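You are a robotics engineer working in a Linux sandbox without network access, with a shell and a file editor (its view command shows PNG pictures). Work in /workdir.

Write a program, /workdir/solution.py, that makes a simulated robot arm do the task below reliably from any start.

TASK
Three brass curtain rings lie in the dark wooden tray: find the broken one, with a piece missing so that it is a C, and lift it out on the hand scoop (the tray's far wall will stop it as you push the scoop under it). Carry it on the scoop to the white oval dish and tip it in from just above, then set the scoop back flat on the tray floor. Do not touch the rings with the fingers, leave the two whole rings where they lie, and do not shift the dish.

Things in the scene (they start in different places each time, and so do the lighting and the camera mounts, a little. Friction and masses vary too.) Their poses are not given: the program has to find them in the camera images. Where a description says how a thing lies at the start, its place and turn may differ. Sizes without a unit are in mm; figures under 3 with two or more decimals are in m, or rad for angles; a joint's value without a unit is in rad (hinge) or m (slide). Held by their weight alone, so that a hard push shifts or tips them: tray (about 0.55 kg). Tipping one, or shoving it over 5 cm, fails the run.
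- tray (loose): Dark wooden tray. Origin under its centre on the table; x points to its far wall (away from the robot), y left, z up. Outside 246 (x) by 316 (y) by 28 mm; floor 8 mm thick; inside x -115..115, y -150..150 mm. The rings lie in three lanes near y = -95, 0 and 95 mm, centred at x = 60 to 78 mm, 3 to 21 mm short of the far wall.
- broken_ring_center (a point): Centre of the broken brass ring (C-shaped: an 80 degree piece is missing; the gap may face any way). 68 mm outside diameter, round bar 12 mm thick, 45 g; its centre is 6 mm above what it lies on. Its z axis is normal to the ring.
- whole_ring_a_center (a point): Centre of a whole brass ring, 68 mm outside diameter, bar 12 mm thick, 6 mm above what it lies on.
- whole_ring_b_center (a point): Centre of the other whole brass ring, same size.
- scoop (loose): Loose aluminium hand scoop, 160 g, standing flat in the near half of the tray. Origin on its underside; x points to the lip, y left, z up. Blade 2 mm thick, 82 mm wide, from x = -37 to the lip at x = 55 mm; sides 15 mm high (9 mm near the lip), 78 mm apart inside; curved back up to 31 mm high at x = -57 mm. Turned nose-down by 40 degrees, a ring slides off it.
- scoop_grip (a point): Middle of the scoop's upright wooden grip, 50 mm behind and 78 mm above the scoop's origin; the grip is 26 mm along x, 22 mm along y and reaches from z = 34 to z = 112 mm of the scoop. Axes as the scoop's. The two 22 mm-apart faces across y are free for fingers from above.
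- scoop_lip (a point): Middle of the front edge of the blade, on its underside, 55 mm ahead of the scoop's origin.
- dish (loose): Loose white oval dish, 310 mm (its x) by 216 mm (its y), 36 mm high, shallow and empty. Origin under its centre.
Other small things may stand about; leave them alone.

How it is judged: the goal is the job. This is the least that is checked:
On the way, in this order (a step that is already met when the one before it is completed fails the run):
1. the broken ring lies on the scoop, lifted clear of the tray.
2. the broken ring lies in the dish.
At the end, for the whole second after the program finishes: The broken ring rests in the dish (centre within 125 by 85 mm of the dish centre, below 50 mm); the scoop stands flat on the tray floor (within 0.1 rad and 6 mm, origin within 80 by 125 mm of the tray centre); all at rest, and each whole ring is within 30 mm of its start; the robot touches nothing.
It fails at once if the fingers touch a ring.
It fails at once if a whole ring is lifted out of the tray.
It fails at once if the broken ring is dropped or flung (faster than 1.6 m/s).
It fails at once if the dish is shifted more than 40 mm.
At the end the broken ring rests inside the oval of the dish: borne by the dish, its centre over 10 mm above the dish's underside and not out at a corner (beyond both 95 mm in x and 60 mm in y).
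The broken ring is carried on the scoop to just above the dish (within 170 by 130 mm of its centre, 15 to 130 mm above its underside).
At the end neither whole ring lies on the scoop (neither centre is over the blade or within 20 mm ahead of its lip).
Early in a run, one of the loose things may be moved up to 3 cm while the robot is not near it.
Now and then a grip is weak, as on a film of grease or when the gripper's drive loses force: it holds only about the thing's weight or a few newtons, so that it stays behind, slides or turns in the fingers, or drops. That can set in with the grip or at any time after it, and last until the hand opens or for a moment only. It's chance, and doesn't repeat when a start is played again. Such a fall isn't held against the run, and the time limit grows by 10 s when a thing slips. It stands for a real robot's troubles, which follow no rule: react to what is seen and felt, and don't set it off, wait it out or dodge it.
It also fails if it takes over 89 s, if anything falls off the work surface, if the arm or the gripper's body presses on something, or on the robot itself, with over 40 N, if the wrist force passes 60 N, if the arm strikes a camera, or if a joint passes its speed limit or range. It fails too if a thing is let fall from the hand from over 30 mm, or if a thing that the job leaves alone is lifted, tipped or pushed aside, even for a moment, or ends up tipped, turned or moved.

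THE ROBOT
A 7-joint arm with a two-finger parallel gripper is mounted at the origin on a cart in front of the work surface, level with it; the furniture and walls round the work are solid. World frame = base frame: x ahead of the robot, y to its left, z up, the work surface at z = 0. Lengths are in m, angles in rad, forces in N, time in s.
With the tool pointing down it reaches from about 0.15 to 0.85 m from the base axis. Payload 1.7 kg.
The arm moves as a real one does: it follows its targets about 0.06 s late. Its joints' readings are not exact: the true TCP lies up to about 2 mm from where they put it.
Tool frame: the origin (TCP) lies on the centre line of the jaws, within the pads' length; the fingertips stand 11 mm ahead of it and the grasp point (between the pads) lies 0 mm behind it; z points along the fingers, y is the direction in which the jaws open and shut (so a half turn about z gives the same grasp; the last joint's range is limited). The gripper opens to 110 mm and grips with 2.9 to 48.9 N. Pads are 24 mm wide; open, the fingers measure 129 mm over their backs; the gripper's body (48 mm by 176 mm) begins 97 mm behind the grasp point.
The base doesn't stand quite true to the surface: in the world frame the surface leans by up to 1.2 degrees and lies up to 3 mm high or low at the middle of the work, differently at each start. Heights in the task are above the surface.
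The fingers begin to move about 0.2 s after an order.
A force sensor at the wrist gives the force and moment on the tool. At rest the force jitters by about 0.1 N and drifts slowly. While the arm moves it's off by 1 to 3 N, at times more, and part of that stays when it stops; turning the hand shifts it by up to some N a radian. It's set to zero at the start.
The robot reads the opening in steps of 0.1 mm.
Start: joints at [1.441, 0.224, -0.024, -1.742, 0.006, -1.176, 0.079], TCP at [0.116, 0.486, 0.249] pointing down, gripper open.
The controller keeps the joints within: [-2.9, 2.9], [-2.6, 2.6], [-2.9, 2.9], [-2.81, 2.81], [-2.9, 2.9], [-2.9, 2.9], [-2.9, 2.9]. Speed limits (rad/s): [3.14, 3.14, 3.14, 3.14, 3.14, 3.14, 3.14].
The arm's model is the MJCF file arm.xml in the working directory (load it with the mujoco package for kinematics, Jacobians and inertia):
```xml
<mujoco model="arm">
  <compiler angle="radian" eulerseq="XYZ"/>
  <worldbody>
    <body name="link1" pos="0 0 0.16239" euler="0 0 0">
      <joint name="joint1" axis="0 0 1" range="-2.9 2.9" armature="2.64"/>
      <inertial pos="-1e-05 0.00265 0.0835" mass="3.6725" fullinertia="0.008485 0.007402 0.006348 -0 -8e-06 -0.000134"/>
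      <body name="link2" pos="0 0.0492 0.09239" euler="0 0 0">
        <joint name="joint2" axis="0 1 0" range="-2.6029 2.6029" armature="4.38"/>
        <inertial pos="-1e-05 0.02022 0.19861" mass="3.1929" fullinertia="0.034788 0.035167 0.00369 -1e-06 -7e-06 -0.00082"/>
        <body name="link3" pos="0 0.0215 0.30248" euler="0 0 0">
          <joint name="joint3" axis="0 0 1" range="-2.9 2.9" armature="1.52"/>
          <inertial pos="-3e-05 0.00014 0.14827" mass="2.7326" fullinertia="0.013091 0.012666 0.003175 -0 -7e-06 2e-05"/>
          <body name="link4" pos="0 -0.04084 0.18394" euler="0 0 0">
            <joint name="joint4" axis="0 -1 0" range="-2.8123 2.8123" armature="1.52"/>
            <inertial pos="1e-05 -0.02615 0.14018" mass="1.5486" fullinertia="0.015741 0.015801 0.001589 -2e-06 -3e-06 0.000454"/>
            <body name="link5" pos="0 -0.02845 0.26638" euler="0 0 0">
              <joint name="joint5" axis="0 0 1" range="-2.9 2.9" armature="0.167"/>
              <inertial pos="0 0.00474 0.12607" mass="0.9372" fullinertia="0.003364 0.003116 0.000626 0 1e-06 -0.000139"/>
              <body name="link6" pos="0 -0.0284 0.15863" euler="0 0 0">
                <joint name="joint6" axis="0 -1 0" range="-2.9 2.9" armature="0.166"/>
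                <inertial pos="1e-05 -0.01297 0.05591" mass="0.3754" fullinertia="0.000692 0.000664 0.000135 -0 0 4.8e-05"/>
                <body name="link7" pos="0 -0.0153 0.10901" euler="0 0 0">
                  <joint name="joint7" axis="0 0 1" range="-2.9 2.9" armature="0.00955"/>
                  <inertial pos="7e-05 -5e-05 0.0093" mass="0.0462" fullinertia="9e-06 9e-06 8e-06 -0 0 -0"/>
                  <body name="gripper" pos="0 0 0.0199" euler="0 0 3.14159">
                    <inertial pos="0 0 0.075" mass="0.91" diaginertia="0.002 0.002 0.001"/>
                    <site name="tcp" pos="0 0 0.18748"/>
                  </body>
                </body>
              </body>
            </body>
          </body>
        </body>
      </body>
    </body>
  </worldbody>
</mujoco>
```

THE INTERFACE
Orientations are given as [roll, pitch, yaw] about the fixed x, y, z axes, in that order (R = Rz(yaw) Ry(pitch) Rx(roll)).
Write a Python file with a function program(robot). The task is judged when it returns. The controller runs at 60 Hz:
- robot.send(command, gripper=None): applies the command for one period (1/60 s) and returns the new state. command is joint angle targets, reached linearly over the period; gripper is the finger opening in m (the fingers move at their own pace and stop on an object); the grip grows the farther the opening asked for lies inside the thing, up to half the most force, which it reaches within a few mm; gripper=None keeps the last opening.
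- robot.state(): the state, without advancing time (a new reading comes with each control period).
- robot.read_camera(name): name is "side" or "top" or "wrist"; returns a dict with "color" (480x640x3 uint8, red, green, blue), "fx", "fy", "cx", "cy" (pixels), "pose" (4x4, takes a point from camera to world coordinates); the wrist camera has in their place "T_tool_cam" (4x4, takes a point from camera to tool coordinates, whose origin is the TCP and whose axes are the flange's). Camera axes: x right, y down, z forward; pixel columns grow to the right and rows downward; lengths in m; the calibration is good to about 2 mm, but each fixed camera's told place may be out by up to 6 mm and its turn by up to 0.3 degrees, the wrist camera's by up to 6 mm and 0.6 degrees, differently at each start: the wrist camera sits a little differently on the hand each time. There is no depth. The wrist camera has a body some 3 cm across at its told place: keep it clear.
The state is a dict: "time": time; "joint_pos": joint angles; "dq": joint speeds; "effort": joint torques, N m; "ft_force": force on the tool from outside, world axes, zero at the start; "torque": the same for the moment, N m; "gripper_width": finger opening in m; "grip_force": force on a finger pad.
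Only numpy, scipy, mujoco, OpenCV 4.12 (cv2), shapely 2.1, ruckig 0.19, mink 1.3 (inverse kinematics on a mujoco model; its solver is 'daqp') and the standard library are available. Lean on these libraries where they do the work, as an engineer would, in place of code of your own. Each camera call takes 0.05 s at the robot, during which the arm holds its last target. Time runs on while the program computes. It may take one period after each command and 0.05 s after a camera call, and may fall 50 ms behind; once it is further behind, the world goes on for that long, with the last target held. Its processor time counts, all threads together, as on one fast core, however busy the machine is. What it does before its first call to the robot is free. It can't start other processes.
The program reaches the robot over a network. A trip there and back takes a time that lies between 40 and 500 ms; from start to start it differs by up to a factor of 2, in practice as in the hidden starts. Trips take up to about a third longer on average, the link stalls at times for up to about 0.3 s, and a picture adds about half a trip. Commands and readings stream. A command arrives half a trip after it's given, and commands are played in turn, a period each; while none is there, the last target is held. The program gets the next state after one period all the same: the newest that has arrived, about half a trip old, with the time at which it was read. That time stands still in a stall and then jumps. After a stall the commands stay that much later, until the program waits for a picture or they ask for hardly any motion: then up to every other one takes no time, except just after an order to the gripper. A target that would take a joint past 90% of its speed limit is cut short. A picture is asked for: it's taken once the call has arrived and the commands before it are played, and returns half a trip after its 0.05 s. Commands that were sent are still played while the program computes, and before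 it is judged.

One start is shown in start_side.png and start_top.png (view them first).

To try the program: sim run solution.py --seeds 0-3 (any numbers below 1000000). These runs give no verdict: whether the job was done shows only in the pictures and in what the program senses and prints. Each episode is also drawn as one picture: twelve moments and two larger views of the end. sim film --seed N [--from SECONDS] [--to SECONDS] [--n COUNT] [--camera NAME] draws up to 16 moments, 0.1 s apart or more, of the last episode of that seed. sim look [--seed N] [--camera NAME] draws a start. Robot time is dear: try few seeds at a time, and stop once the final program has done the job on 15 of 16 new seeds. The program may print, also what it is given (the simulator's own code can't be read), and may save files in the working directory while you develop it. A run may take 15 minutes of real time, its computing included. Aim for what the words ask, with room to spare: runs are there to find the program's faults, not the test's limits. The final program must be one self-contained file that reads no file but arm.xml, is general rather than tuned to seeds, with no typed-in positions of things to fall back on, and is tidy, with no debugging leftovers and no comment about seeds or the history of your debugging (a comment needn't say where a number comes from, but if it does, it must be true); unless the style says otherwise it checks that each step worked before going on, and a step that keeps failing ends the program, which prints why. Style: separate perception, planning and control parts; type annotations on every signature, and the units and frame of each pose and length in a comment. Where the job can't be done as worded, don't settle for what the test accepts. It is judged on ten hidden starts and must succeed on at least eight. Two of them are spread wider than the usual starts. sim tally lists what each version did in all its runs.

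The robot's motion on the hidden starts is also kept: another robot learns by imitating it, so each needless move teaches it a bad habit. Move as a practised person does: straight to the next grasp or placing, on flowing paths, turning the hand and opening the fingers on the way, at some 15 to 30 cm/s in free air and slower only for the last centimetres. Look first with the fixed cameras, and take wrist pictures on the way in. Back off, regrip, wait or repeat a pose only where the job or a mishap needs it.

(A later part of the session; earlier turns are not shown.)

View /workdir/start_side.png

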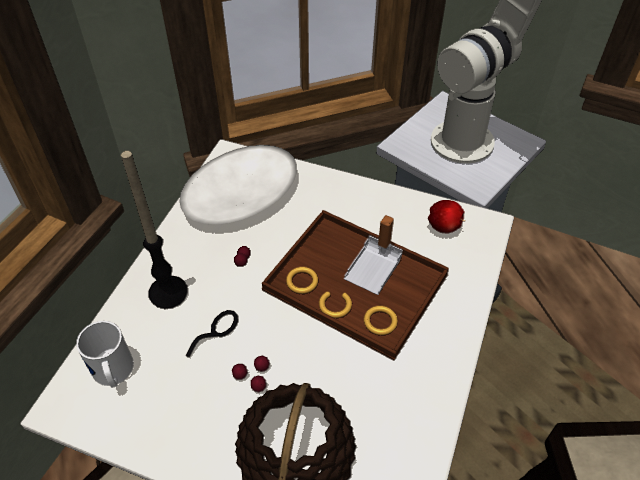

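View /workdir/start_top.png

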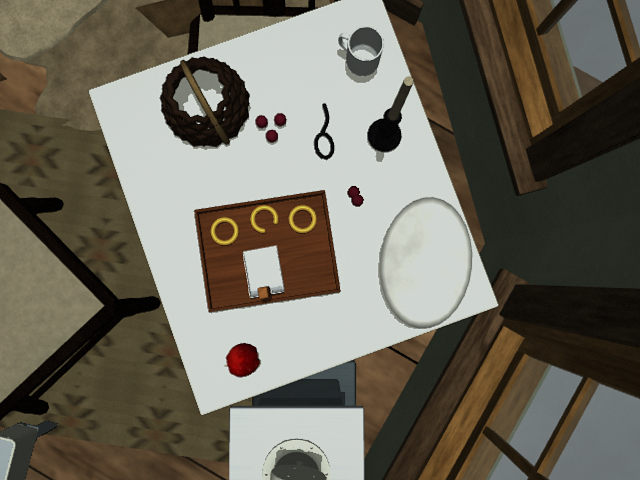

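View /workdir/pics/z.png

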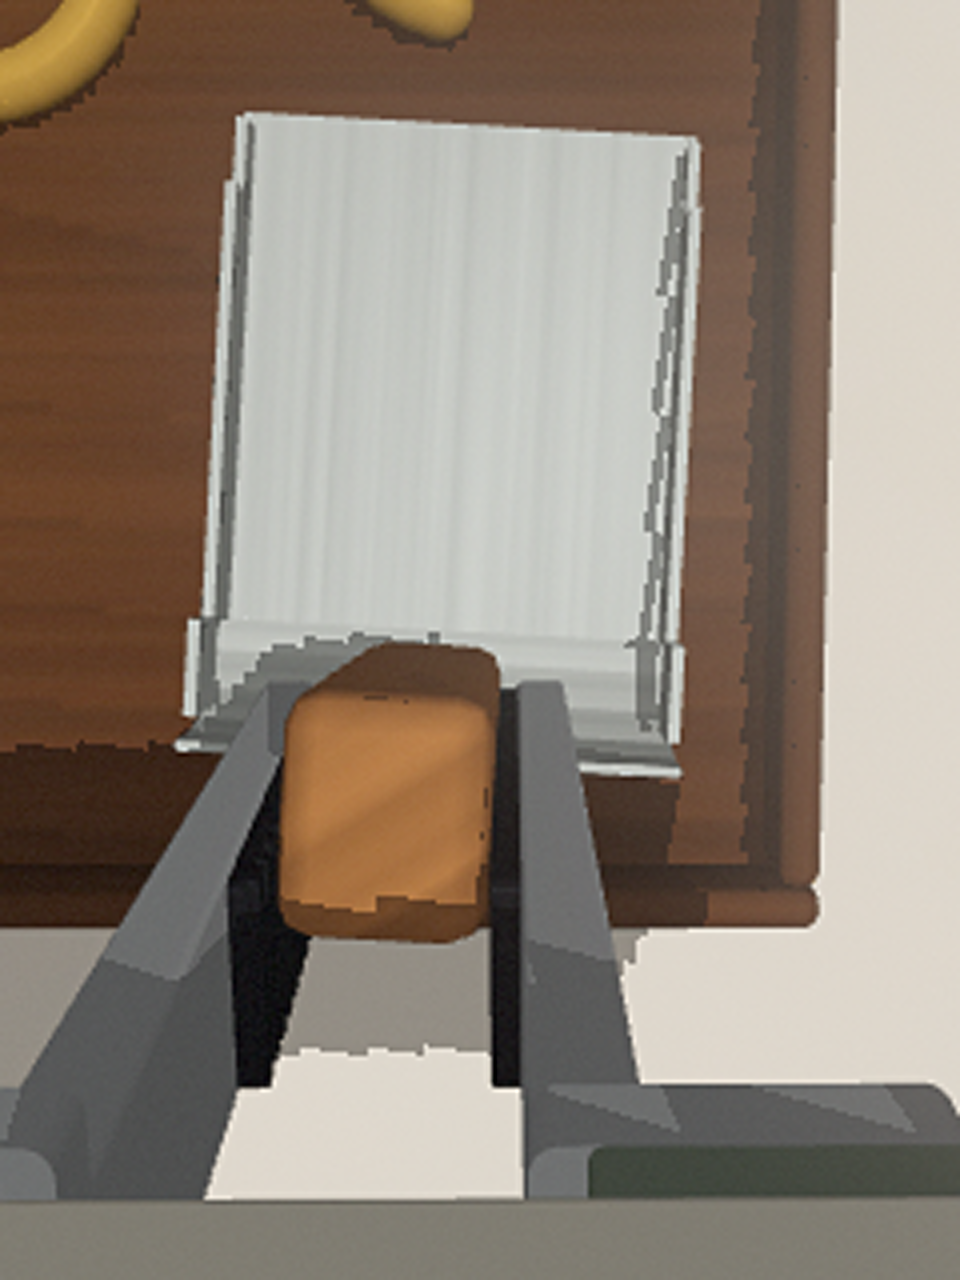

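```bash
cd /workdir; cat > chk2.py <<'E'
import pickle,glob,cv2,numpy as np
np.set_printoptions(precision=1,suppress=True,linewidth=220)
D=[pickle.load(open(f,'rb')) for f in sorted(glob.glob('data/p*.pkl'))]
ims=[]
for f in sorted(glob.glob('logs/e*.pkl')):
    L,P=pickle.load(open(f,'rb')); ims.append(P[2][2]['color'][255:415,170:450,::-1])
ims=[cv2.resize((255*(i/255.)**.6).astype(np.uint8),None,fx=4,fy=4,interpolation=cv2.INTER_CUBIC) for i in ims[1:]]
cv2.imwrite('pics/z.png',np.vstack(ims))
for k,(u,v) in ((4,(400,240)),(11,(418,298)),(5,(394,252)),(8,(404,270)),(0,(452,266))):
    im=D[k]['top']['color']; print(k,im[v,u-54:u-34].mean(1)); print('  ',im[v,u+34:u+54].mean(1))
E
python chk2.py
```

View /workdir/pics/z.png

```text
4 [224.  224.  224.7 223.3 223.7 226.  230.7 154.  135.7 161.  185.  206.7 222.  224.3 223.7 224.3 224.7 224.3 224.3 223.7]
   [223.3 223.7 224.  224.  223.3 224.  224.  224.7 223.3 206.3 180.7 151.7 170.3 218.7 225.3 223.3 223.7 223.7 223.  224.3]
11 [202.7 202.7 202.3 202.  202.  202.7 194.3 165.3 161.3 167.  171.  171.  172.  172.3 175.  173.  174.3 173.7 173.7 174. ]
   [204.  203.7 204.3 202.7 200.  199.  200.7 200.7 196.7 176.3 152.3 127.7 101.3  86.7 115.  120.  120.7 119.7 118.3 112.7]
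5 [223.7 224.3 224.3 223.7 223.3 224.  228.7 166.3 147.7 138.3 122.3 144.3 175.3 198.7 219.3 221.7 222.3 222.7 223.  222.7]
   [224.7 223.3 223.3 223.3 223.7 223.3 223.7 223.7 217.  202.7 179.3 155.  173.  219.3 225.3 224.3 223.3 223.  223.  223. ]
8 [227.  227.  227.7 228.3 221.7 219.  220.  221.3 208.  152.  157.3 183.3 205.3 219.7 223.  223.7 223.7 223.7 223.  222. ]
   [227.3 227.7 227.7 226.7 227.7 226.3 227.7 228.  222.3 205.7 182.3 149.3 171.3 223.3 228.3 227.7 227.3 227.  227.  227.7]
0 [215.7 217.  217.  216.7 217.  217.  217.  218.  209.7 166.  160.7 166.  172.  176.  177.3 178.  179.  180.7 180.3 176.3]
   [229.7 229.  230.  230.3 230.  228.7 229.7 228.3 203.7 172.  138.  107.3  42.   27.7  42.   47.3  45.7  53.3  64.3  59.7]
```

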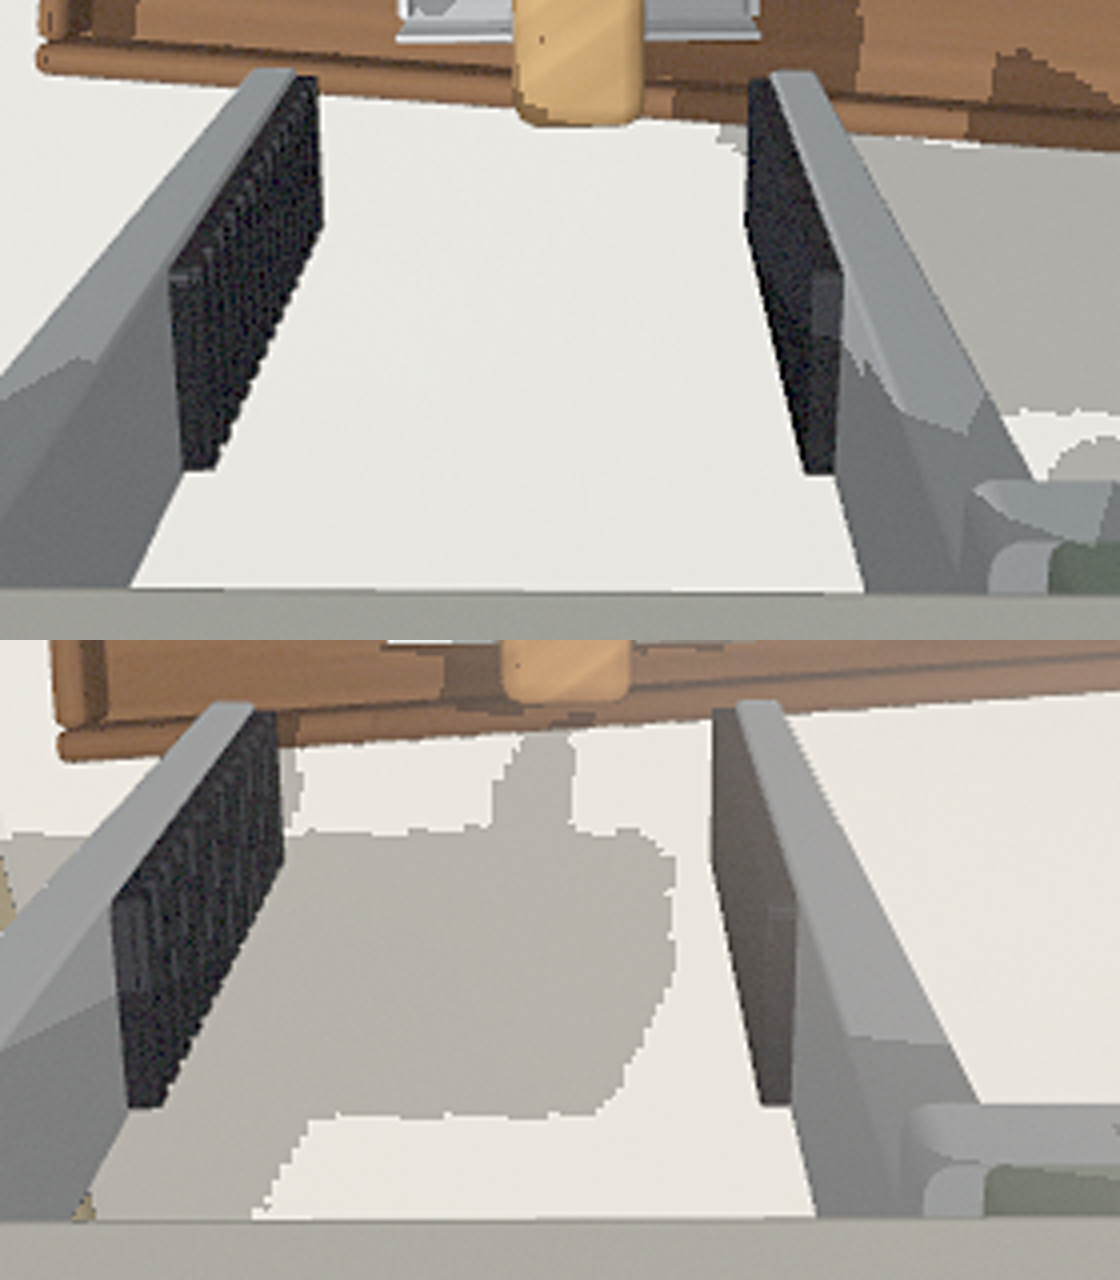

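```bash
cd /workdir; cat > part1.py <<'E'
"""Scoop the broken curtain ring out of the tray, tip it into the dish and put the scoop back.

Lengths are in m, angles in rad, forces in N and times in s. A Pose is a 4x4 matrix that takes
points from a thing's own frame to the world (robot base) frame, unless a comment names another
frame. A positive pitch turns the scoop nose-down.
"""
from __future__ import annotations

from collections import deque
from dataclasses import dataclass
from functools import cached_property
from typing import Any, Callable, Optional, Sequence

import cv2
import mink
import mujoco
import numpy as np
import ruckig
from scipy.interpolate import BSpline
from scipy.optimize import least_squares
from scipy.spatial.transform import Rotation
from shapely import Point, box

Array = np.ndarray
Pose = np.ndarray

cv2.setNumThreads(1)

# ------------------------------------------------------------------------------------------------
# Geometry
# ------------------------------------------------------------------------------------------------


def make_pose(x: float = 0.0, y: float = 0.0, z: float = 0.0,
              yaw: float = 0.0, pitch: float = 0.0, roll: float = 0.0) -> Pose:
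    """Pose at (x, y, z) m, turned by Rz(yaw) Ry(pitch) Rx(roll)."""
    return make_poses(np.array([[x, y, z, yaw, pitch, roll]]))[0]


def make_poses(rows: Array) -> Array:
    """Stack of poses from rows of (x, y, z in m, yaw, pitch, roll in rad)."""
    poses = np.tile(np.eye(4), (len(rows), 1, 1))
    poses[:, :3, :3] = Rotation.from_euler("ZYX", rows[:, 3:]).as_matrix()
    poses[:, :3, 3] = rows[:, :3]
    return poses


def coordinates(pose: Pose) -> Array:
    """(x, y, z in m, yaw, pitch, roll in rad) of a pose."""
    return np.r_[pose[:3, 3], Rotation.from_matrix(pose[:3, :3]).as_euler("ZYX")]


def inverse(pose: Pose) -> Pose:
    return np.linalg.inv(pose)


def transform(pose: Pose, points: Array) -> Array:
    """Points (m) taken from the pose's own frame to its parent frame."""
    return points @ np.swapaxes(pose[..., :3, :3], -1, -2) + (
        pose[..., None, :3, 3] if pose.ndim > 2 else pose[:3, 3])


# Sizes of the things, in m, each in its own frame.
TRAY_OUTSIDE = (0.123, 0.158)     # half length (x) and half width (y)
TRAY_INSIDE = (0.115, 0.150)
TRAY_FLOOR = 0.008                # height of the floor's top
TRAY_RIM = 0.028
RING_RADIUS = 0.028               # to the middle of the bar
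RING_BAR = 0.006                  # radius of the bar
RING_OUTSIDE = RING_RADIUS + RING_BAR
DISH_AXES = (0.155, 0.108)        # half axes of the rim
DISH_RIM = 0.036
SCOOP_LIP_X = 0.055
SCOOP_BACK_X = -0.057
SCOOP_HALF_WIDTH = 0.041
SCOOP_GRIP_X = -0.050
BLADE = 0.002                     # thickness
LIP = make_pose(x=SCOOP_LIP_X)    # lip frame in the scoop frame

# The visible part of a finger pad, in m in the tool frame, as measured in wrist pictures.
PAD_HALF_WIDTH = 0.011
PAD_TIP_Z = 0.010
PAD_ROOT_Z = -0.040
PAD_THICKNESS = 0.003

# ------------------------------------------------------------------------------------------------
# Perception
# ------------------------------------------------------------------------------------------------


class View:
    """One picture with its camera, and the images derived from it."""

    def __init__(self, shot: dict[str, Any], pose: Pose) -> None:
        self.color: Array = shot["color"]
        self.pose = pose  # camera frame to world (or tool) frame
        self.intrinsics = np.array([[shot["fx"], 0.0, shot["cx"]],
                                    [0.0, shot["fy"], shot["cy"]], [0.0, 0.0, 1.0]])

    @cached_property
    def brightness(self) -> Array:
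        """Log brightness, so that a step's size doesn't depend on the lighting."""
        return cv2.log(cv2.cvtColor(self.color, cv2.COLOR_RGB2GRAY).astype(np.float32) + 20.0)

    @cached_property
    def greyness(self) -> Array:
        """Near 1 on white and metal, in shade too, and near 0.4 on wood and brass."""
        red, _, blue = cv2.split(self.color.astype(np.float32))
        return np.minimum(blue / (red + 10.0), 1.0)

    @cached_property
    def brass(self) -> Array:
        """1 on the rings' yellow, else 0."""
        hsv = cv2.cvtColor(self.color, cv2.COLOR_RGB2HSV)
        return cv2.inRange(hsv, (17, 65, 50), (34, 255, 255)).astype(np.float32) / 255.0

    def project(self, points: Array) -> Array:
        """Pixels (column, row) of world points (m)."""
        rays = transform(inverse(self.pose), points) @ self.intrinsics.T
        return rays[..., :2] / rays[..., 2:]

    def unwarp(self, image: Array, plane: Pose, half: Sequence[float], step: float) -> Array:
        """The image laid on a plane's xy, +-half (m) about its origin, at step m per cell."""
        cells = np.array([[step, 0, -half[0]], [0, step, -half[1]], [0, 0, 0], [0, 0, 1]])
        homography = self.intrinsics @ (inverse(self.pose) @ plane)[:3] @ cells
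        size = (round(2 * half[0] / step) + 1, round(2 * half[1] / step) + 1)
        return cv2.warpPerspective(image, homography, size, borderMode=cv2.BORDER_REPLICATE,
                                   flags=cv2.INTER_LINEAR | cv2.WARP_INVERSE_MAP)


def sample(image: Array, pixels: Array) -> Array:
    """Image values at a 2-D table of (column, row) pixels; NaN outside the picture."""
    return cv2.remap(image, pixels.astype(np.float32), None, cv2.INTER_LINEAR,
                     borderMode=cv2.BORDER_CONSTANT, borderValue=float("nan"))


@dataclass(frozen=True)
class Outline:
    """Points along a thing's edges, running so that the image is higher on their left."""
    points: Array    # m, in the thing's frame
    tangents: Array  # unit vectors, in the thing's frame

    @staticmethod
    def along(lines: Sequence[Sequence[Sequence[float]]], spacing: float) -> Outline:
        """Outline sampled about every spacing (m) along polylines (m, the thing's frame)."""
        points, tangents = [], []
        for line in map(np.array, lines):
            for start, span in zip(line[:-1], np.diff(line, axis=0)):
                length = np.linalg.norm(span)
                count = max(1, round(length / spacing))
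                points.append(start + np.outer((np.arange(count) + 0.5) / count, span))
                tangents.append(np.tile(span / length, (count, 1)))
        return Outline(np.vstack(points), np.vstack(tangents))

    def in_view(self, view: View, pose: Pose) -> tuple[Array, Array]:
        """Pixels of the points, and unit normals to their left, for one pose or a stack."""
        pixels = view.project(transform(pose, self.points))
        ahead = view.project(transform(pose, self.points + 1e-4 * self.tangents)) - pixels
        normals = ahead[..., ::-1] * (1.0, -1.0)
        return pixels, normals / np.linalg.norm(normals, axis=-1, keepdims=True)


def tray_outline() -> Outline:
    """Outer edge of the rounded rim; the table outside it is the greyer side."""
    (x, y), z, corner = TRAY_OUTSIDE, TRAY_RIM - 0.003, 0.008
    return Outline.along([[(x, y - corner, z), (x, corner - y, z)],
                          [(x - corner, -y, z), (corner - x, -y, z)],
                          [(-x, corner - y, z), (-x, y - corner, z)],
                          [(corner - x, y, z), (x - corner, y, z)]], 0.008)


def scoop_outline() -> Outline:
    """Lip, tops of the sides, and the ends of the back that the fingers don't hide."""
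    lip, back, y = SCOOP_LIP_X, SCOOP_BACK_X, SCOOP_HALF_WIDTH
    return Outline.along([[(lip, 0.004 - y, BLADE), (lip, y - 0.004, BLADE)],
                          [(0.040, y, 0.015), (-0.035, y, 0.015)],
                          [(back, y - 0.002, 0.031), (back, 0.026, 0.031)],
                          [(back, -0.026, 0.031), (back, 0.002 - y, 0.031)],
                          [(-0.035, -y, 0.015), (0.040, -y, 0.015)]], 0.003)


def dish_outline(inset: float) -> Outline:
    """Oval inset (m) from the rim, with the dish's inside on its left."""
    angles = np.linspace(0.0, 2 * np.pi, 121)
    oval = np.c_[(DISH_AXES[0] - inset) * np.cos(angles), (DISH_AXES[1] - inset) * np.sin(angles),
                 np.full_like(angles, DISH_RIM)]
    return Outline.along([oval], 1.0)


def pad_outline(opening: float) -> Outline:
    """Silhouettes of the two dark pads at a finger opening (m), in the tool frame."""
    x, inner, outer = PAD_HALF_WIDTH, opening / 2, opening / 2 + PAD_THICKNESS
    loop = np.array([(x, inner, PAD_TIP_Z), (x, outer, PAD_TIP_Z), (x, outer, PAD_ROOT_Z),
                     (-x, outer, PAD_ROOT_Z), (-x, inner, PAD_ROOT_Z), (-x, inner, PAD_TIP_Z),
                     (x, inner, PAD_TIP_Z)])
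    return Outline.along([loop, loop[::-1] * (1, -1, 1)], 0.0015)


TRAY_OUTLINE = tray_outline()
SCOOP_OUTLINE = scoop_outline()
EDGE_STEP = 0.12  # least step in greyness or log brightness that counts as an edge


def search_outline(view: View, image: Array, outline: Outline, plane: Pose, half: Sequence[float],
                   step: float, yaws: Array, faint: float = 0.03,
                   inside: Optional[Array] = None) -> tuple[Pose, float]:
    """Best pose, and its score up to 1, of a thing standing on a plane within +-half (m).

    Slopes well above faint (per cell) all count alike. If a mask is given as inside, the thing's
    middle must lie on it.
    """
    level = plane @ make_pose(z=outline.points[:, 2].mean())
    margin = int(np.linalg.norm(outline.points[:, :2], axis=1).max() / step) + 2
    extent = np.add(half, margin * step)
    flat = view.unwarp(image, level, extent, step)
    slope_x, slope_y = cv2.Sobel(flat, -1, 1, 0) / 8, cv2.Sobel(flat, -1, 0, 1) / 8
    slopes = cv2.merge([slope_x, slope_y]) / (cv2.magnitude(slope_x, slope_y) + faint)[..., None]
    slopes = cv2.GaussianBlur(slopes, (0, 0), 0.7)
    allowed = None
    if inside is not None:
        core = np.ones((margin // 2,) * 2, np.uint8)
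        allowed = cv2.erode((view.unwarp(inside, level, extent, step) > 0.5).astype(np.uint8), core)
        allowed = allowed[margin:-margin, margin:-margin]
    best, best_score = plane, -np.inf
    for yaw in yaws:
        turn = make_pose(yaw=yaw)[:2, :2]
        cells = np.rint(outline.points[:, :2] @ turn.T / step).astype(int) + margin
        normals = (outline.tangents[:, :2] @ turn.T)[:, ::-1] * (-1.0, 1.0)
        template = np.zeros((2 * margin + 1, 2 * margin + 1, 2), np.float32)
        np.add.at(template, (cells[:, 1], cells[:, 0]), normals / len(normals))
        _, score, _, cell = cv2.minMaxLoc(cv2.matchTemplate(slopes, template, cv2.TM_CCORR), allowed)
        if score > best_score:
            x, y = np.multiply(cell, step) - half
            best, best_score = plane @ make_pose(x, y, yaw=yaw), score
    return best, best_score


def edge_support(view: View, image: Array, outline: Outline, poses: Array, blur: float) -> Array:
    """For each pose of a stack, the share of the outline within about blur pixels of an edge."""
    pixels, normals = outline.in_view(view, poses)
    steps = sample(image, pixels + blur * normals) - sample(image, pixels - blur * normals)
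    return np.nanmean(np.clip(np.nan_to_num(steps) / (2 * EDGE_STEP), -1.0, 1.0), axis=1)


def fit_outline(view: View, image: Array, outline: Outline, guess: Pose, spread: Sequence[float],
                reaches: Sequence[int], pivot: Pose = np.eye(4)) -> tuple[Pose, float]:
    """Pose that lays the outline on the image's edges, and the share of it that found one.

    spread says how far the guess may be out (x, y, z in m, yaw, pitch, roll in rad, about the
    pivot, a pose in the thing's frame). Each round looks reach pixels to both sides.
    """
    before, after = guess @ pivot, inverse(pivot)

    def pose_at(offset: Array) -> Pose:
        return before @ make_pose(*(offset * spread)) @ after

    def misses(offset: Array) -> Array:
        found = view.project(transform(pose_at(offset), outline.points[strong]))
        return np.sum((found - edges[strong]) * normals[strong], axis=1)

    def costs(offset: Array) -> Array:
        scaled = misses(offset) / max(0.7, reach / 4)
        return np.r_[np.sign(scaled) * np.sqrt(np.log1p(scaled ** 2)), offset]

    estimate = np.zeros(6)
    for reach in reaches:
        pixels, normals = outline.in_view(view, pose_at(estimate))
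        shifts = np.arange(-reach - 2.0, reach + 2.25, 0.5)
        profiles = sample(image, pixels[:, None] + shifts[:, None] * normals[:, None])
        visible = ~np.isnan(profiles).any(axis=1)
        steps = np.nan_to_num(profiles[:, 4:] - profiles[:, :-4])
        peaks = np.argmax((steps / (1 + 0.5 * (shifts[2:-2] / reach) ** 2))[:, 2:-2], axis=1) + 2
        window = peaks[:, None] + np.arange(-2, 3)
        weights = np.maximum(np.take_along_axis(steps, window, axis=1), 1e-6) ** 2
        edges = pixels + normals * np.average(shifts[2:-2][window], 1, weights)[:, None]
        strong = visible & (weights[:, 2] > EDGE_STEP ** 2)
        estimate = least_squares(costs, estimate, method="lm", diff_step=None, ftol=1e-3).x
    return pose_at(estimate), np.sum(np.abs(misses(estimate)) < 1.5) / max(visible.sum(), 20)


@dataclass(frozen=True)
class Ring:
    centre: Array  # m, world frame
    cover: float   # share of the full circle that is brass


def find_rings(view: View, surface: Pose, half: Sequence[float]) -> list[Ring]:
    """Rings lying on a surface's xy plane with centres within +-half (m) of its origin."""
    step, margin = 0.002, 22
    level = surface @ make_pose(z=RING_BAR)
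    extent = np.add(half, margin * step)
    radii = np.hypot(*np.mgrid[-margin:margin + 1, -margin:margin + 1]) * step
    bar = np.abs(radii - RING_RADIUS) < 0.8 * RING_BAR
    beside = (np.abs(radii - RING_RADIUS) > 1.2 * RING_BAR) & (radii < margin * step)
    template = (bar / bar.sum() - beside / beside.sum()).astype(np.float32)
    scores = cv2.matchTemplate(view.unwarp(view.brass, level, extent, step), template, cv2.TM_CCORR)
    angles = np.linspace(0.0, 2 * np.pi, 72, endpoint=False)
    spokes = np.c_[np.cos(angles), np.sin(angles), np.zeros_like(angles)]
    across = RING_RADIUS + np.linspace(-1.7, 1.7, 21) * RING_BAR
    rings = []
    while len(rings) < 3:
        _, score, _, cell = cv2.minMaxLoc(scores)
        if score < 0.45:
            break
        cv2.circle(scores, cell, round(1.5 * RING_RADIUS / step), 0.0, -1)
        centre = np.r_[np.multiply(cell, step) - half, 0.0]
        for _ in range(2):
            points = transform(level, centre + spokes[:, None] * across[:, None])
            brass = np.nan_to_num(sample(view.brass, view.project(points)))
            solid = brass.mean(axis=1) > 0.3
            if not solid.any():
                break
            bulge = brass[solid] @ across / brass[solid].sum(axis=1) - RING_RADIUS
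            centre[:2] += np.linalg.lstsq(spokes[solid, :2], bulge, rcond=None)[0]
        rings.append(Ring(transform(level, centre), solid.mean()))
    return rings


def calibrate_mount(shot: dict[str, Any], opening: float) -> Pose:
    """The wrist camera's pose in the tool frame, corrected by where the open pads appear."""
    told = shot["T_tool_cam"]
    view, outline = View(shot, told), pad_outline(opening)
    shifts = np.mgrid[-5:6, -5:6, -1:2].reshape(3, -1).T * (0.0018, 0.0018, 0.004)
    guesses = make_poses(np.c_[shifts, np.zeros_like(shifts)])
    guess = guesses[np.argmax(edge_support(view, view.brightness, outline, guesses, 3.0))]
    pads, support = fit_outline(view, view.brightness, outline, guess,
                                (0.004, 0.004, 0.004, 0.008, 0.003, 0.003), (4, 2), pivot=told)
    return inverse(pads) @ told if support > 0.5 else told
E
cat > t1.py <<'E'
import pickle,glob,time,part1
from part1 import *
np.set_printoptions(precision=2,suppress=True,linewidth=220)
S=[(d['wrist'],d['s0']['gripper_width']) for d in [pickle.load(open(f,'rb')) for f in sorted(glob.glob('data/p*.pkl'))]]
S+=[(P[2][2],P[2][3]['gripper_width']) for L,P in [pickle.load(open(f,'rb')) for f in sorted(glob.glob('logs/e*.pkl'))]]
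def setg(g): part1.PAD_HALF_WIDTH,part1.PAD_TIP_Z,part1.PAD_ROOT_Z,part1.PAD_THICKNESS=g
g=np.array([.0105,.009,-.044,.003])
for it in range(8):
    setg(g);M=[calibrate_mount(*s) for s in S];obs=[]
    for (sh,w),m in zip(S,M):
        v=View(sh,m);o=pad_outline(w);p,n=o.in_view(v,np.eye(4));sf=np.arange(-4,4.1,.25)
        pr=sample(v.brightness,p[:,None]+sf[:,None]*n[:,None]);st=pr[:,6:]-pr[:,:-6];k=st.argmax(1)
        e=p+n*sf[3:-3][k][:,None];ok=st.max(1)>.3
        x=g[0];
        obs.append((sh,w,o,e,n,ok))
    def res(z):
        gg=z[:4]/1000;r=[]
        for i,(sh,w,o,e,n,ok) in enumerate(obs):
            P=o.points.copy();P[:,0]*=gg[0]/g[0];P[:,2]=gg[2]+(P[:,2]-g[2])/(g[1]-g[2])*(gg[1]-gg[2]);P[:,1]=np.sign(P[:,1])*(w/2+(abs(P[:,1])-w/2)*gg[3]/g[3])
            d=z[4+6*i:10+6*i];v=View(sh,sh['T_tool_cam']@make_pose(*(d*[.003,.003,.003,.005,.005,.005])))
            r+=[np.tanh(((v.project(P)-e)*n).sum(1)[ok]/1.5)*1.5,d]
        return np.concatenate(r)
    z=least_squares(res,np.r_[g*1000,np.zeros(6*len(S))],max_nfev=8).x;g=z[:4]/1000;print(g*1000,np.std(res(z)))
setg(g)
for s in S:
    t=time.time();m=calibrate_mount(*s);print((m[:3,3]-s[0]['T_tool_cam'][:3,3])*1000,np.degrees(coordinates(inverse(s[0]['T_tool_cam'])@m)[3:]),round(time.time()-t,3))
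print(z[4:].reshape(-1,6))
E
python t1.py
```

```text
[ 11.1   10.72 -46.53   3.1 ] 0.8572278145472992
[ 11.09  10.65 -47.03   3.1 ] 0.5570821169175142
[ 11.06  10.42 -47.08   3.15] 0.731790837228908
[ 11.09  10.99 -46.57   3.17] 0.8069940541104834
[ 11.09  10.16 -47.41   3.17] 0.7209706961948201
[ 11.09  10.48 -47.13   3.14] 0.6190082005852752
[ 11.54  10.69 -48.64   2.33] 0.965065346311203
[ 11.09  10.27 -47.27   3.2 ] 0.8918460671029113
[ 5.09 -2.24 -1.08] [-0.24 -0.16 -0.  ] 0.017
[ 0.26 -2.22  2.32] [0.18 0.21 0.1 ] 0.016
[2.93 2.38 0.65] [0.26 0.08 0.09] 0.017
[ 3.87 -4.01  1.48] [0.36 0.29 0.08] 0.017
[-0.78 -1.5  -4.8 ] [0.38 0.   0.09] 0.016
[-3.5  -3.19 -2.5 ] [-0.19 -0.01 -0.03] 0.017
[ 0.86 -3.6   4.13] [0.25 0.11 0.11] 0.016
[0.58 0.64 1.04] [ 0.39 -0.15  0.19] 0.016
[2.11 0.68 0.97] [-0.27 -0.16  0.06] 0.015
[ 1.19 -3.81  1.75] [ 0.02 -0.1  -0.2 ] 0.018
[ 4.05  1.87 -3.28] [0.27 0.18 0.03] 0.016
[ 5.25 -2.37 -2.41] [-0.08 -0.4   0.05] 0.016
[ 4.34 -4.07  0.94] [ 0.34  0.31 -0.01] 0.015
[ 5.49 -2.02 -1.61] [-0.22 -0.2  -0.04] 0.018
[3.3  2.59 0.24] [0.24 0.   0.02] 0.017
[[-1.1  -2.11 -0.34 -0.2  -0.2   0.15]
 [-0.67 -0.15  0.68  1.25  0.53  1.04]
 [ 1.1  -1.14 -0.24  0.87 -0.35  0.11]
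 [-1.37 -1.27  0.16  1.3   1.14  0.68]
 [-0.52  0.65 -1.5   1.34  0.06  0.4 ]
 [ 0.05  1.62 -1.34  3.72 -1.86 -0.33]
 [-1.3  -0.63  1.32  0.8   0.61  0.52]
 [ 0.21 -0.21  0.29  1.32 -0.52  0.92]
 [ 0.25 -0.71  0.15 -0.78 -0.59  0.4 ]
 [-1.24 -0.52  0.47  0.19 -0.42 -0.7 ]
 [ 0.69 -1.11 -1.55  0.77  0.63  0.15]
 [-0.73 -1.46 -1.2  -0.25 -1.59  0.42]
 [-0.86 -2.54  1.54  1.01  0.64  0.32]
 [ 0.01 -1.32 -0.43 -0.55 -0.14  0.51]
 [ 1.1  -1.21 -0.9   0.83 -0.15  0.28]]
```

```bash
cd /workdir; sed -i 's/^PAD_TIP_Z = .*/PAD_TIP_Z = 0.011/; s/^PAD_ROOT_Z = .*/PAD_ROOT_Z = -0.047/' part1.py
cat > t2.py <<'E'
import pickle,glob,time,part1
from part1 import *
np.set_printoptions(precision=2,suppress=True,linewidth=220)
def c(p): return coordinates(p)*[1000,1000,1000,57.3,57.3,57.3]
m=mujoco.MjModel.from_xml_path('arm.xml');cf=mink.Configuration(m)
def fk(q): cf.update(q);return cf.get_transform_frame_to_world('tcp','site').as_matrix()
def draw(v,items):
    im=cv2.resize(v.color[:,:,::-1],None,fx=2,fy=2)
    for o,p in items:
        for u in v.project(transform(p,o.points)): cv2.circle(im,tuple(np.rint(u*2+.5).astype(int)),1,(0,255,0),-1)
    return im
ims=[]
for f in sorted(glob.glob('data/p*.pkl')):
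    s=pickle.load(open(f,'rb'))['top'];v=View(s,s['pose']);t=time.time()
    white=((v.greyness>.7)&(v.brightness>np.log(110))).astype(np.float32)
    o=dish_outline(.003)
    d,sc=search_outline(v,v.brightness,o,make_pose(.5),(.35,.6),.005,np.radians(np.arange(-90,90,12)),.008,white)
    t1=time.time()-t
    d2,su=fit_outline(v,v.brightness,o,d,(.01,.01,1e-3,.2,1e-3,1e-3),(4,2))
    tr,s2=search_outline(v,v.greyness,TRAY_OUTLINE,make_pose(.5),(.35,.6),.008,np.radians(np.arange(-42,43,6)))
    tr,s3=fit_outline(v,v.greyness,TRAY_OUTLINE,tr,(.01,.01,1e-3,.1,1e-3,1e-3),(5,2))
    rs=find_rings(v,tr@make_pose(z=.008),(.09,.125))
    print(c(d)[[0,1,3]],round(sc,2),c(d2)[[0,1,3]],round(su,2),round(t1,3),c(tr)[[0,1,3]],round(s2,2),round(s3,2),np.array([r.cover for r in rs]),round(time.time()-t,3))
    ims.append(cv2.resize(draw(v,[(o,d2),(TRAY_OUTLINE,tr)]),None,fx=.5,fy=.5,interpolation=cv2.INTER_AREA))
cv2.imwrite('pics/m_top.png',np.vstack([np.hstack(ims[i*3:i*3+3]) for i in range(4)]))
ims=[]
for f in sorted(glob.glob('logs/e*.pkl')):
    L,P=pickle.load(open(f,'rb'));s=P[0][2];v=View(s,s['pose'])
    tr,s2=search_outline(v,v.greyness,TRAY_OUTLINE,make_pose(.5),(.35,.6),.008,np.radians(np.arange(-42,43,6)))
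    tr,s3=fit_outline(v,v.greyness,TRAY_OUTLINE,tr,(.01,.01,1e-3,.1,1e-3,1e-3),(5,2));print('TOP',c(tr))
    W=[p for p in P if p[1]=='wrist'];mount=calibrate_mount(W[0][2],W[0][3]['gripper_width'])
    for k,(tag,_,sh,st,_) in enumerate(W[:6]):
        T=fk(st['joint_pos']);v=View(sh,T@mount);t=time.time()
        tr,su=fit_outline(v,v.greyness,TRAY_OUTLINE,tr,(.01,.01,.005,.05,.012,.012),(16,5,2))
        fl=tr@make_pose(z=.008)
        if k==0:
            sp,s1=search_outline(v,v.greyness,SCOOP_OUTLINE,fl,(.09,.125),.003,np.radians(np.arange(-30,31,5)))
            sp,s2=fit_outline(v,v.greyness,SCOOP_OUTLINE,sp,(.005,.005,1e-4,.1,1e-4,1e-4),(5,2))
            sq,_=fit_outline(v,v.greyness,SCOOP_OUTLINE,sp,(.005,.005,.005,.1,.05,.05),(2,2));print('free',c(inverse(fl)@sq))
        else:
            if k==1: H=inverse(T)@sp;print('pred',c(inverse(H)))
            sp,s2=fit_outline(v,v.greyness,SCOOP_OUTLINE,T@H,(.003,.003,.0005,.04,.01,.015),(10,4,2),pivot=make_pose(-.05,0,.072));H=inverse(T)@sp
        rs=find_rings(v,fl,(.09,.125))
        print(f'{tag:6s}',c(tr),round(su,2),'lip',c(inverse(fl)@sp@LIP),round(s2,2),'hand',c(inverse(sp)@T),[ (transform(inverse(tr),r.centre)[:2]*1000).round(1).tolist()+[round(r.cover,2).item()] for r in rs if r.cover<.9],round(time.time()-t,3))
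        if k in(0,2): ims.append(draw(v,[(TRAY_OUTLINE,tr),(SCOOP_OUTLINE,sp),(pad_outline(st['gripper_width']),T)])[:800,250:1050])
    print('  on scoop',find_rings(v,sp@make_pose(.02,0,.002),(.05,.02)))
cv2.imwrite('pics/z.png',np.vstack([np.hstack(ims[0::2]),np.hstack(ims[1::2])]))
E
python t2.py
```

View /workdir/pics/z.png

```text
[ 465. -360.   -6.] 0.55 [ 471.42 -365.63    4.26] 0.7 0.054 [587.23 134.83   3.2 ] 0.68 1.0 [1.   1.   0.83] 0.101
[ 560. -365.   18.] 0.61 [ 568.87 -356.32    9.54] 0.84 0.053 [587.47 147.37   1.98] 0.69 1.0 [1.   1.   0.83] 0.095
[ 635. -330.   18.] 0.59 [ 623.49 -333.56   18.17] 0.82 0.054 [491.87 144.44   9.49] 0.7 1.0 [1.   1.   0.83] 0.102
[ 435. -295.  -66.] 0.44 [ 437.42 -297.72  -60.87] 0.21 0.055 [539.27 108.65 -11.32] 0.73 1.0 [1.   1.   0.85] 0.101
[ 575. -265.  -18.] 0.37 [ 566.05 -254.22   -8.8 ] 0.62 0.057 [550.81 106.67  -5.64] 0.76 1.0 [1.   1.   0.83] 0.103
[ 530. -245.   -6.] 0.39 [ 523.83 -238.04    0.45] 0.59 0.056 [590.37 127.66  -5.16] 0.75 1.0 [1.   1.   0.83] 0.102
[ 540. -350.   -6.] 0.62 [ 534.99 -345.46   -1.43] 0.93 0.055 [563.9   93.96  -2.73] 0.71 1.0 [1.   1.   0.83] 0.101
[ 515. -350.    6.] 0.53 [ 527.14 -341.56   -3.48] 0.68 0.052 [475.52 121.86  -6.12] 0.75 1.0 [1.   1.   0.83] 0.101
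[ 470. -275.    6.] 0.46 [ 476.27 -266.27   -0.58] 0.65 0.054 [530.88 142.52   6.49] 0.75 1.0 [1.   1.   0.82] 0.098
[ 415. -290.    6.] 0.57 [ 423.61 -283.64   -1.49] 0.92 0.052 [561.63 100.52   4.79] 0.74 1.0 [1.   1.   0.83] 0.097
[ 535. -240.  -18.] 0.4 [ 530.27 -232.12  -10.04] 0.5 0.053 [570.49 145.75  -8.2 ] 0.69 1.0 [1.   1.   0.83] 0.097
[285. 140.  66.] 0.45 [285.05 145.92  66.19] 0.34 0.051 [499.79  65.48 -10.76] 0.75 1.0 [1.   1.   0.83] 0.103
TOP [539.27 108.65  -0.27 -11.32   0.     0.01]
free [-46.56 -36.33   1.8   -5.41   0.74   0.18]
pre    [534.33 106.86   3.24 -11.42   0.34   0.48] 0.95 lip [  8.44 -41.57   0.03  -5.44  -0.     0.  ] 1.0 hand [-65.04   7.38 151.61  -1.04 -11.85 179.58] [[69.7, 98.2, 0.85]] 0.038
pred [-47.39   6.3   68.42  -1.05 -11.87 179.58]
close  [534.67 106.95   3.67 -11.41   0.38   0.55] 0.89 lip [  8.77 -40.1    0.04  -8.    -0.02   0.34] 0.96 hand [-48.01   0.53  68.     1.58 -11.88 179.16] [[74.6, -98.9, 0.76], [69.2, 98.0, 0.85]] 0.018
lane   [533.86 106.52   3.7  -11.41   0.36   0.52] 0.83 lip [ 21.88 100.01   8.63  -1.1    4.98   0.09] 0.96 hand [-48.18   0.45  67.67   1.61 -12.2  179.25] [[69.1, 98.8, 0.83]] 0.016
rest   [533.92 106.52   3.69 -11.41   0.37   0.54] 0.84 lip [ 24.   102.62  -0.3    0.34   4.25   0.25] 0.98 hand [-48.95   0.67  66.89   0.18 -11.53 179.23] [[69.1, 98.8, 0.83]] 0.018
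push   [533.2  107.2    3.68 -11.4    0.35   0.56] 0.53 lip [108.37 102.67   0.7    0.41   4.13   0.06] 0.77 hand [-49.05   0.55  66.53   0.07 -11.35 179.38] [[83.3, 97.0, 0.85]] 0.015
up     [533.22 107.11   3.69 -11.41   0.38   0.51] 0.61 lip [ 96.96 103.19  63.53   0.47  -6.19  -0.01] 0.77 hand [-49.12   0.45  66.51   0.09 -11.38 179.49] [] 0.015
  on scoop [Ring(centre=array([0.62, 0.19, 0.08]), cover=np.float64(0.8333333333333334))]
TOP [587.23 134.83   0.64   3.2   -0.     0.01]
free [-48.22  36.52   2.44   4.69   1.35   1.03]
pre    [581.49 131.6    0.66   2.94  -0.07   0.63] 0.94 lip [ 6.92 40.78  0.04  4.62  0.    0.  ] 1.0 hand [-61.85   6.57 154.38  -0.41 -11.35 179.38] [[67.2, 0.2, 0.85]] 0.042
pred [-44.94   5.3   71.02  -0.43 -11.36 179.37]
close  [581.7  131.84   1.02   2.94  -0.01   0.65] 0.89 lip [ 7.15 42.16  0.04  2.67  0.    0.55] 0.96 hand [-45.66   1.    70.55   1.63 -11.4  178.8 ] [[66.9, 0.4, 0.83]] 0.018
lane   [581.75 132.32   0.97   2.95  -0.01   0.53] 0.9 lip [18.95  1.34 10.53 -1.5   4.84  0.41] 0.96 hand [-45.77   0.88  70.36   1.72 -11.69 178.92] [[66.9, -0.2, 0.83]] 0.015
rest   [581.85 132.24   1.02   2.95   0.03   0.65] 0.89 lip [21.08  3.21 -0.27 -0.23  3.91  0.18] 0.96 hand [-46.4    0.82  69.83   0.38 -10.86 179.16] [[66.8, 0.0, 0.83]] 0.017
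push   [581.11 132.47   1.18   2.97   0.02   0.8 ] 0.66 lip [107.84   3.23  -0.21  -0.09   3.82   0.05] 0.76 hand [-46.71   0.99  69.67   0.22 -10.71 179.14] [[83.2, -1.8, 0.85]] 0.016
up     [581.24 132.47   0.83   2.95   0.01   0.74] 0.66 lip [97.02  4.12 64.73  0.06 -6.58  0.07] 0.76 hand [-46.54   0.94  69.62   0.23 -10.62 179.2 ] [] 0.016
  on scoop [Ring(centre=array([0.65, 0.13, 0.08]), cover=np.float64(0.8472222222222222))]
TOP [491.87 144.44  -2.14   9.49   0.    -0.01]
free [-45.76  33.13   1.24  -3.56   0.71  -0.48]
pre    [495.07 135.9   -0.83   9.27   1.13   0.  ] 0.96 lip [ 9.34 29.79  0.02 -3.55  0.   -0.  ] 1.0 hand [ -72.07    9.07  153.81   -0.22  -12.59 -179.94] [[74.9, -94.7, 0.85]] 0.04
pred [ -53.44    9.03   70.89   -0.22  -12.59 -179.94]
close  [495.26 136.34  -0.64   9.29   1.26   0.01] 0.9 lip [ 9.82 31.88 -0.47 -7.07  0.15  0.62] 0.98 hand [-54.56   0.57  70.68   3.42 -12.83 179.45] [[74.5, -94.4, 0.57]] 0.018
lane   [495.58 137.1   -0.74   9.28   1.25   0.01] 0.83 lip [ 24.99 -93.12   9.5   -3.17   4.93   0.12] 0.98 hand [-54.69   0.37  70.54   3.45 -13.03 179.57] [[74.4, -95.2, 0.83]] 0.016
rest   [495.59 137.13  -0.74   9.3    1.26  -0.  ] 0.9 lip [ 28.23 -87.16  -0.74   0.03   3.39   0.34] 0.98 hand [-55.04   0.5   70.01   0.23 -11.57 179.66] [[74.6, -95.2, 0.83], [71.1, 97.2, 0.78]] 0.019
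push   [495.   137.32  -0.79   9.29   1.26  -0.01] 0.57 lip [108.53 -86.86   1.09   0.1    3.36   0.32] 0.77 hand [-55.16   0.36  69.94   0.17 -11.49 179.68] [[83.5, -86.3, 0.83]] 0.017
up     [501.36 135.45 -15.02   9.38   1.01   0.23] 0.56 lip [ 90.74 -83.78  81.42   0.04  -6.7    0.03] 0.77 hand [-55.14   0.27  69.96   0.16 -11.49 179.76] [] 0.02
  on scoop [Ring(centre=array([0.58, 0.06, 0.08]), cover=np.float64(0.8472222222222222))]
```

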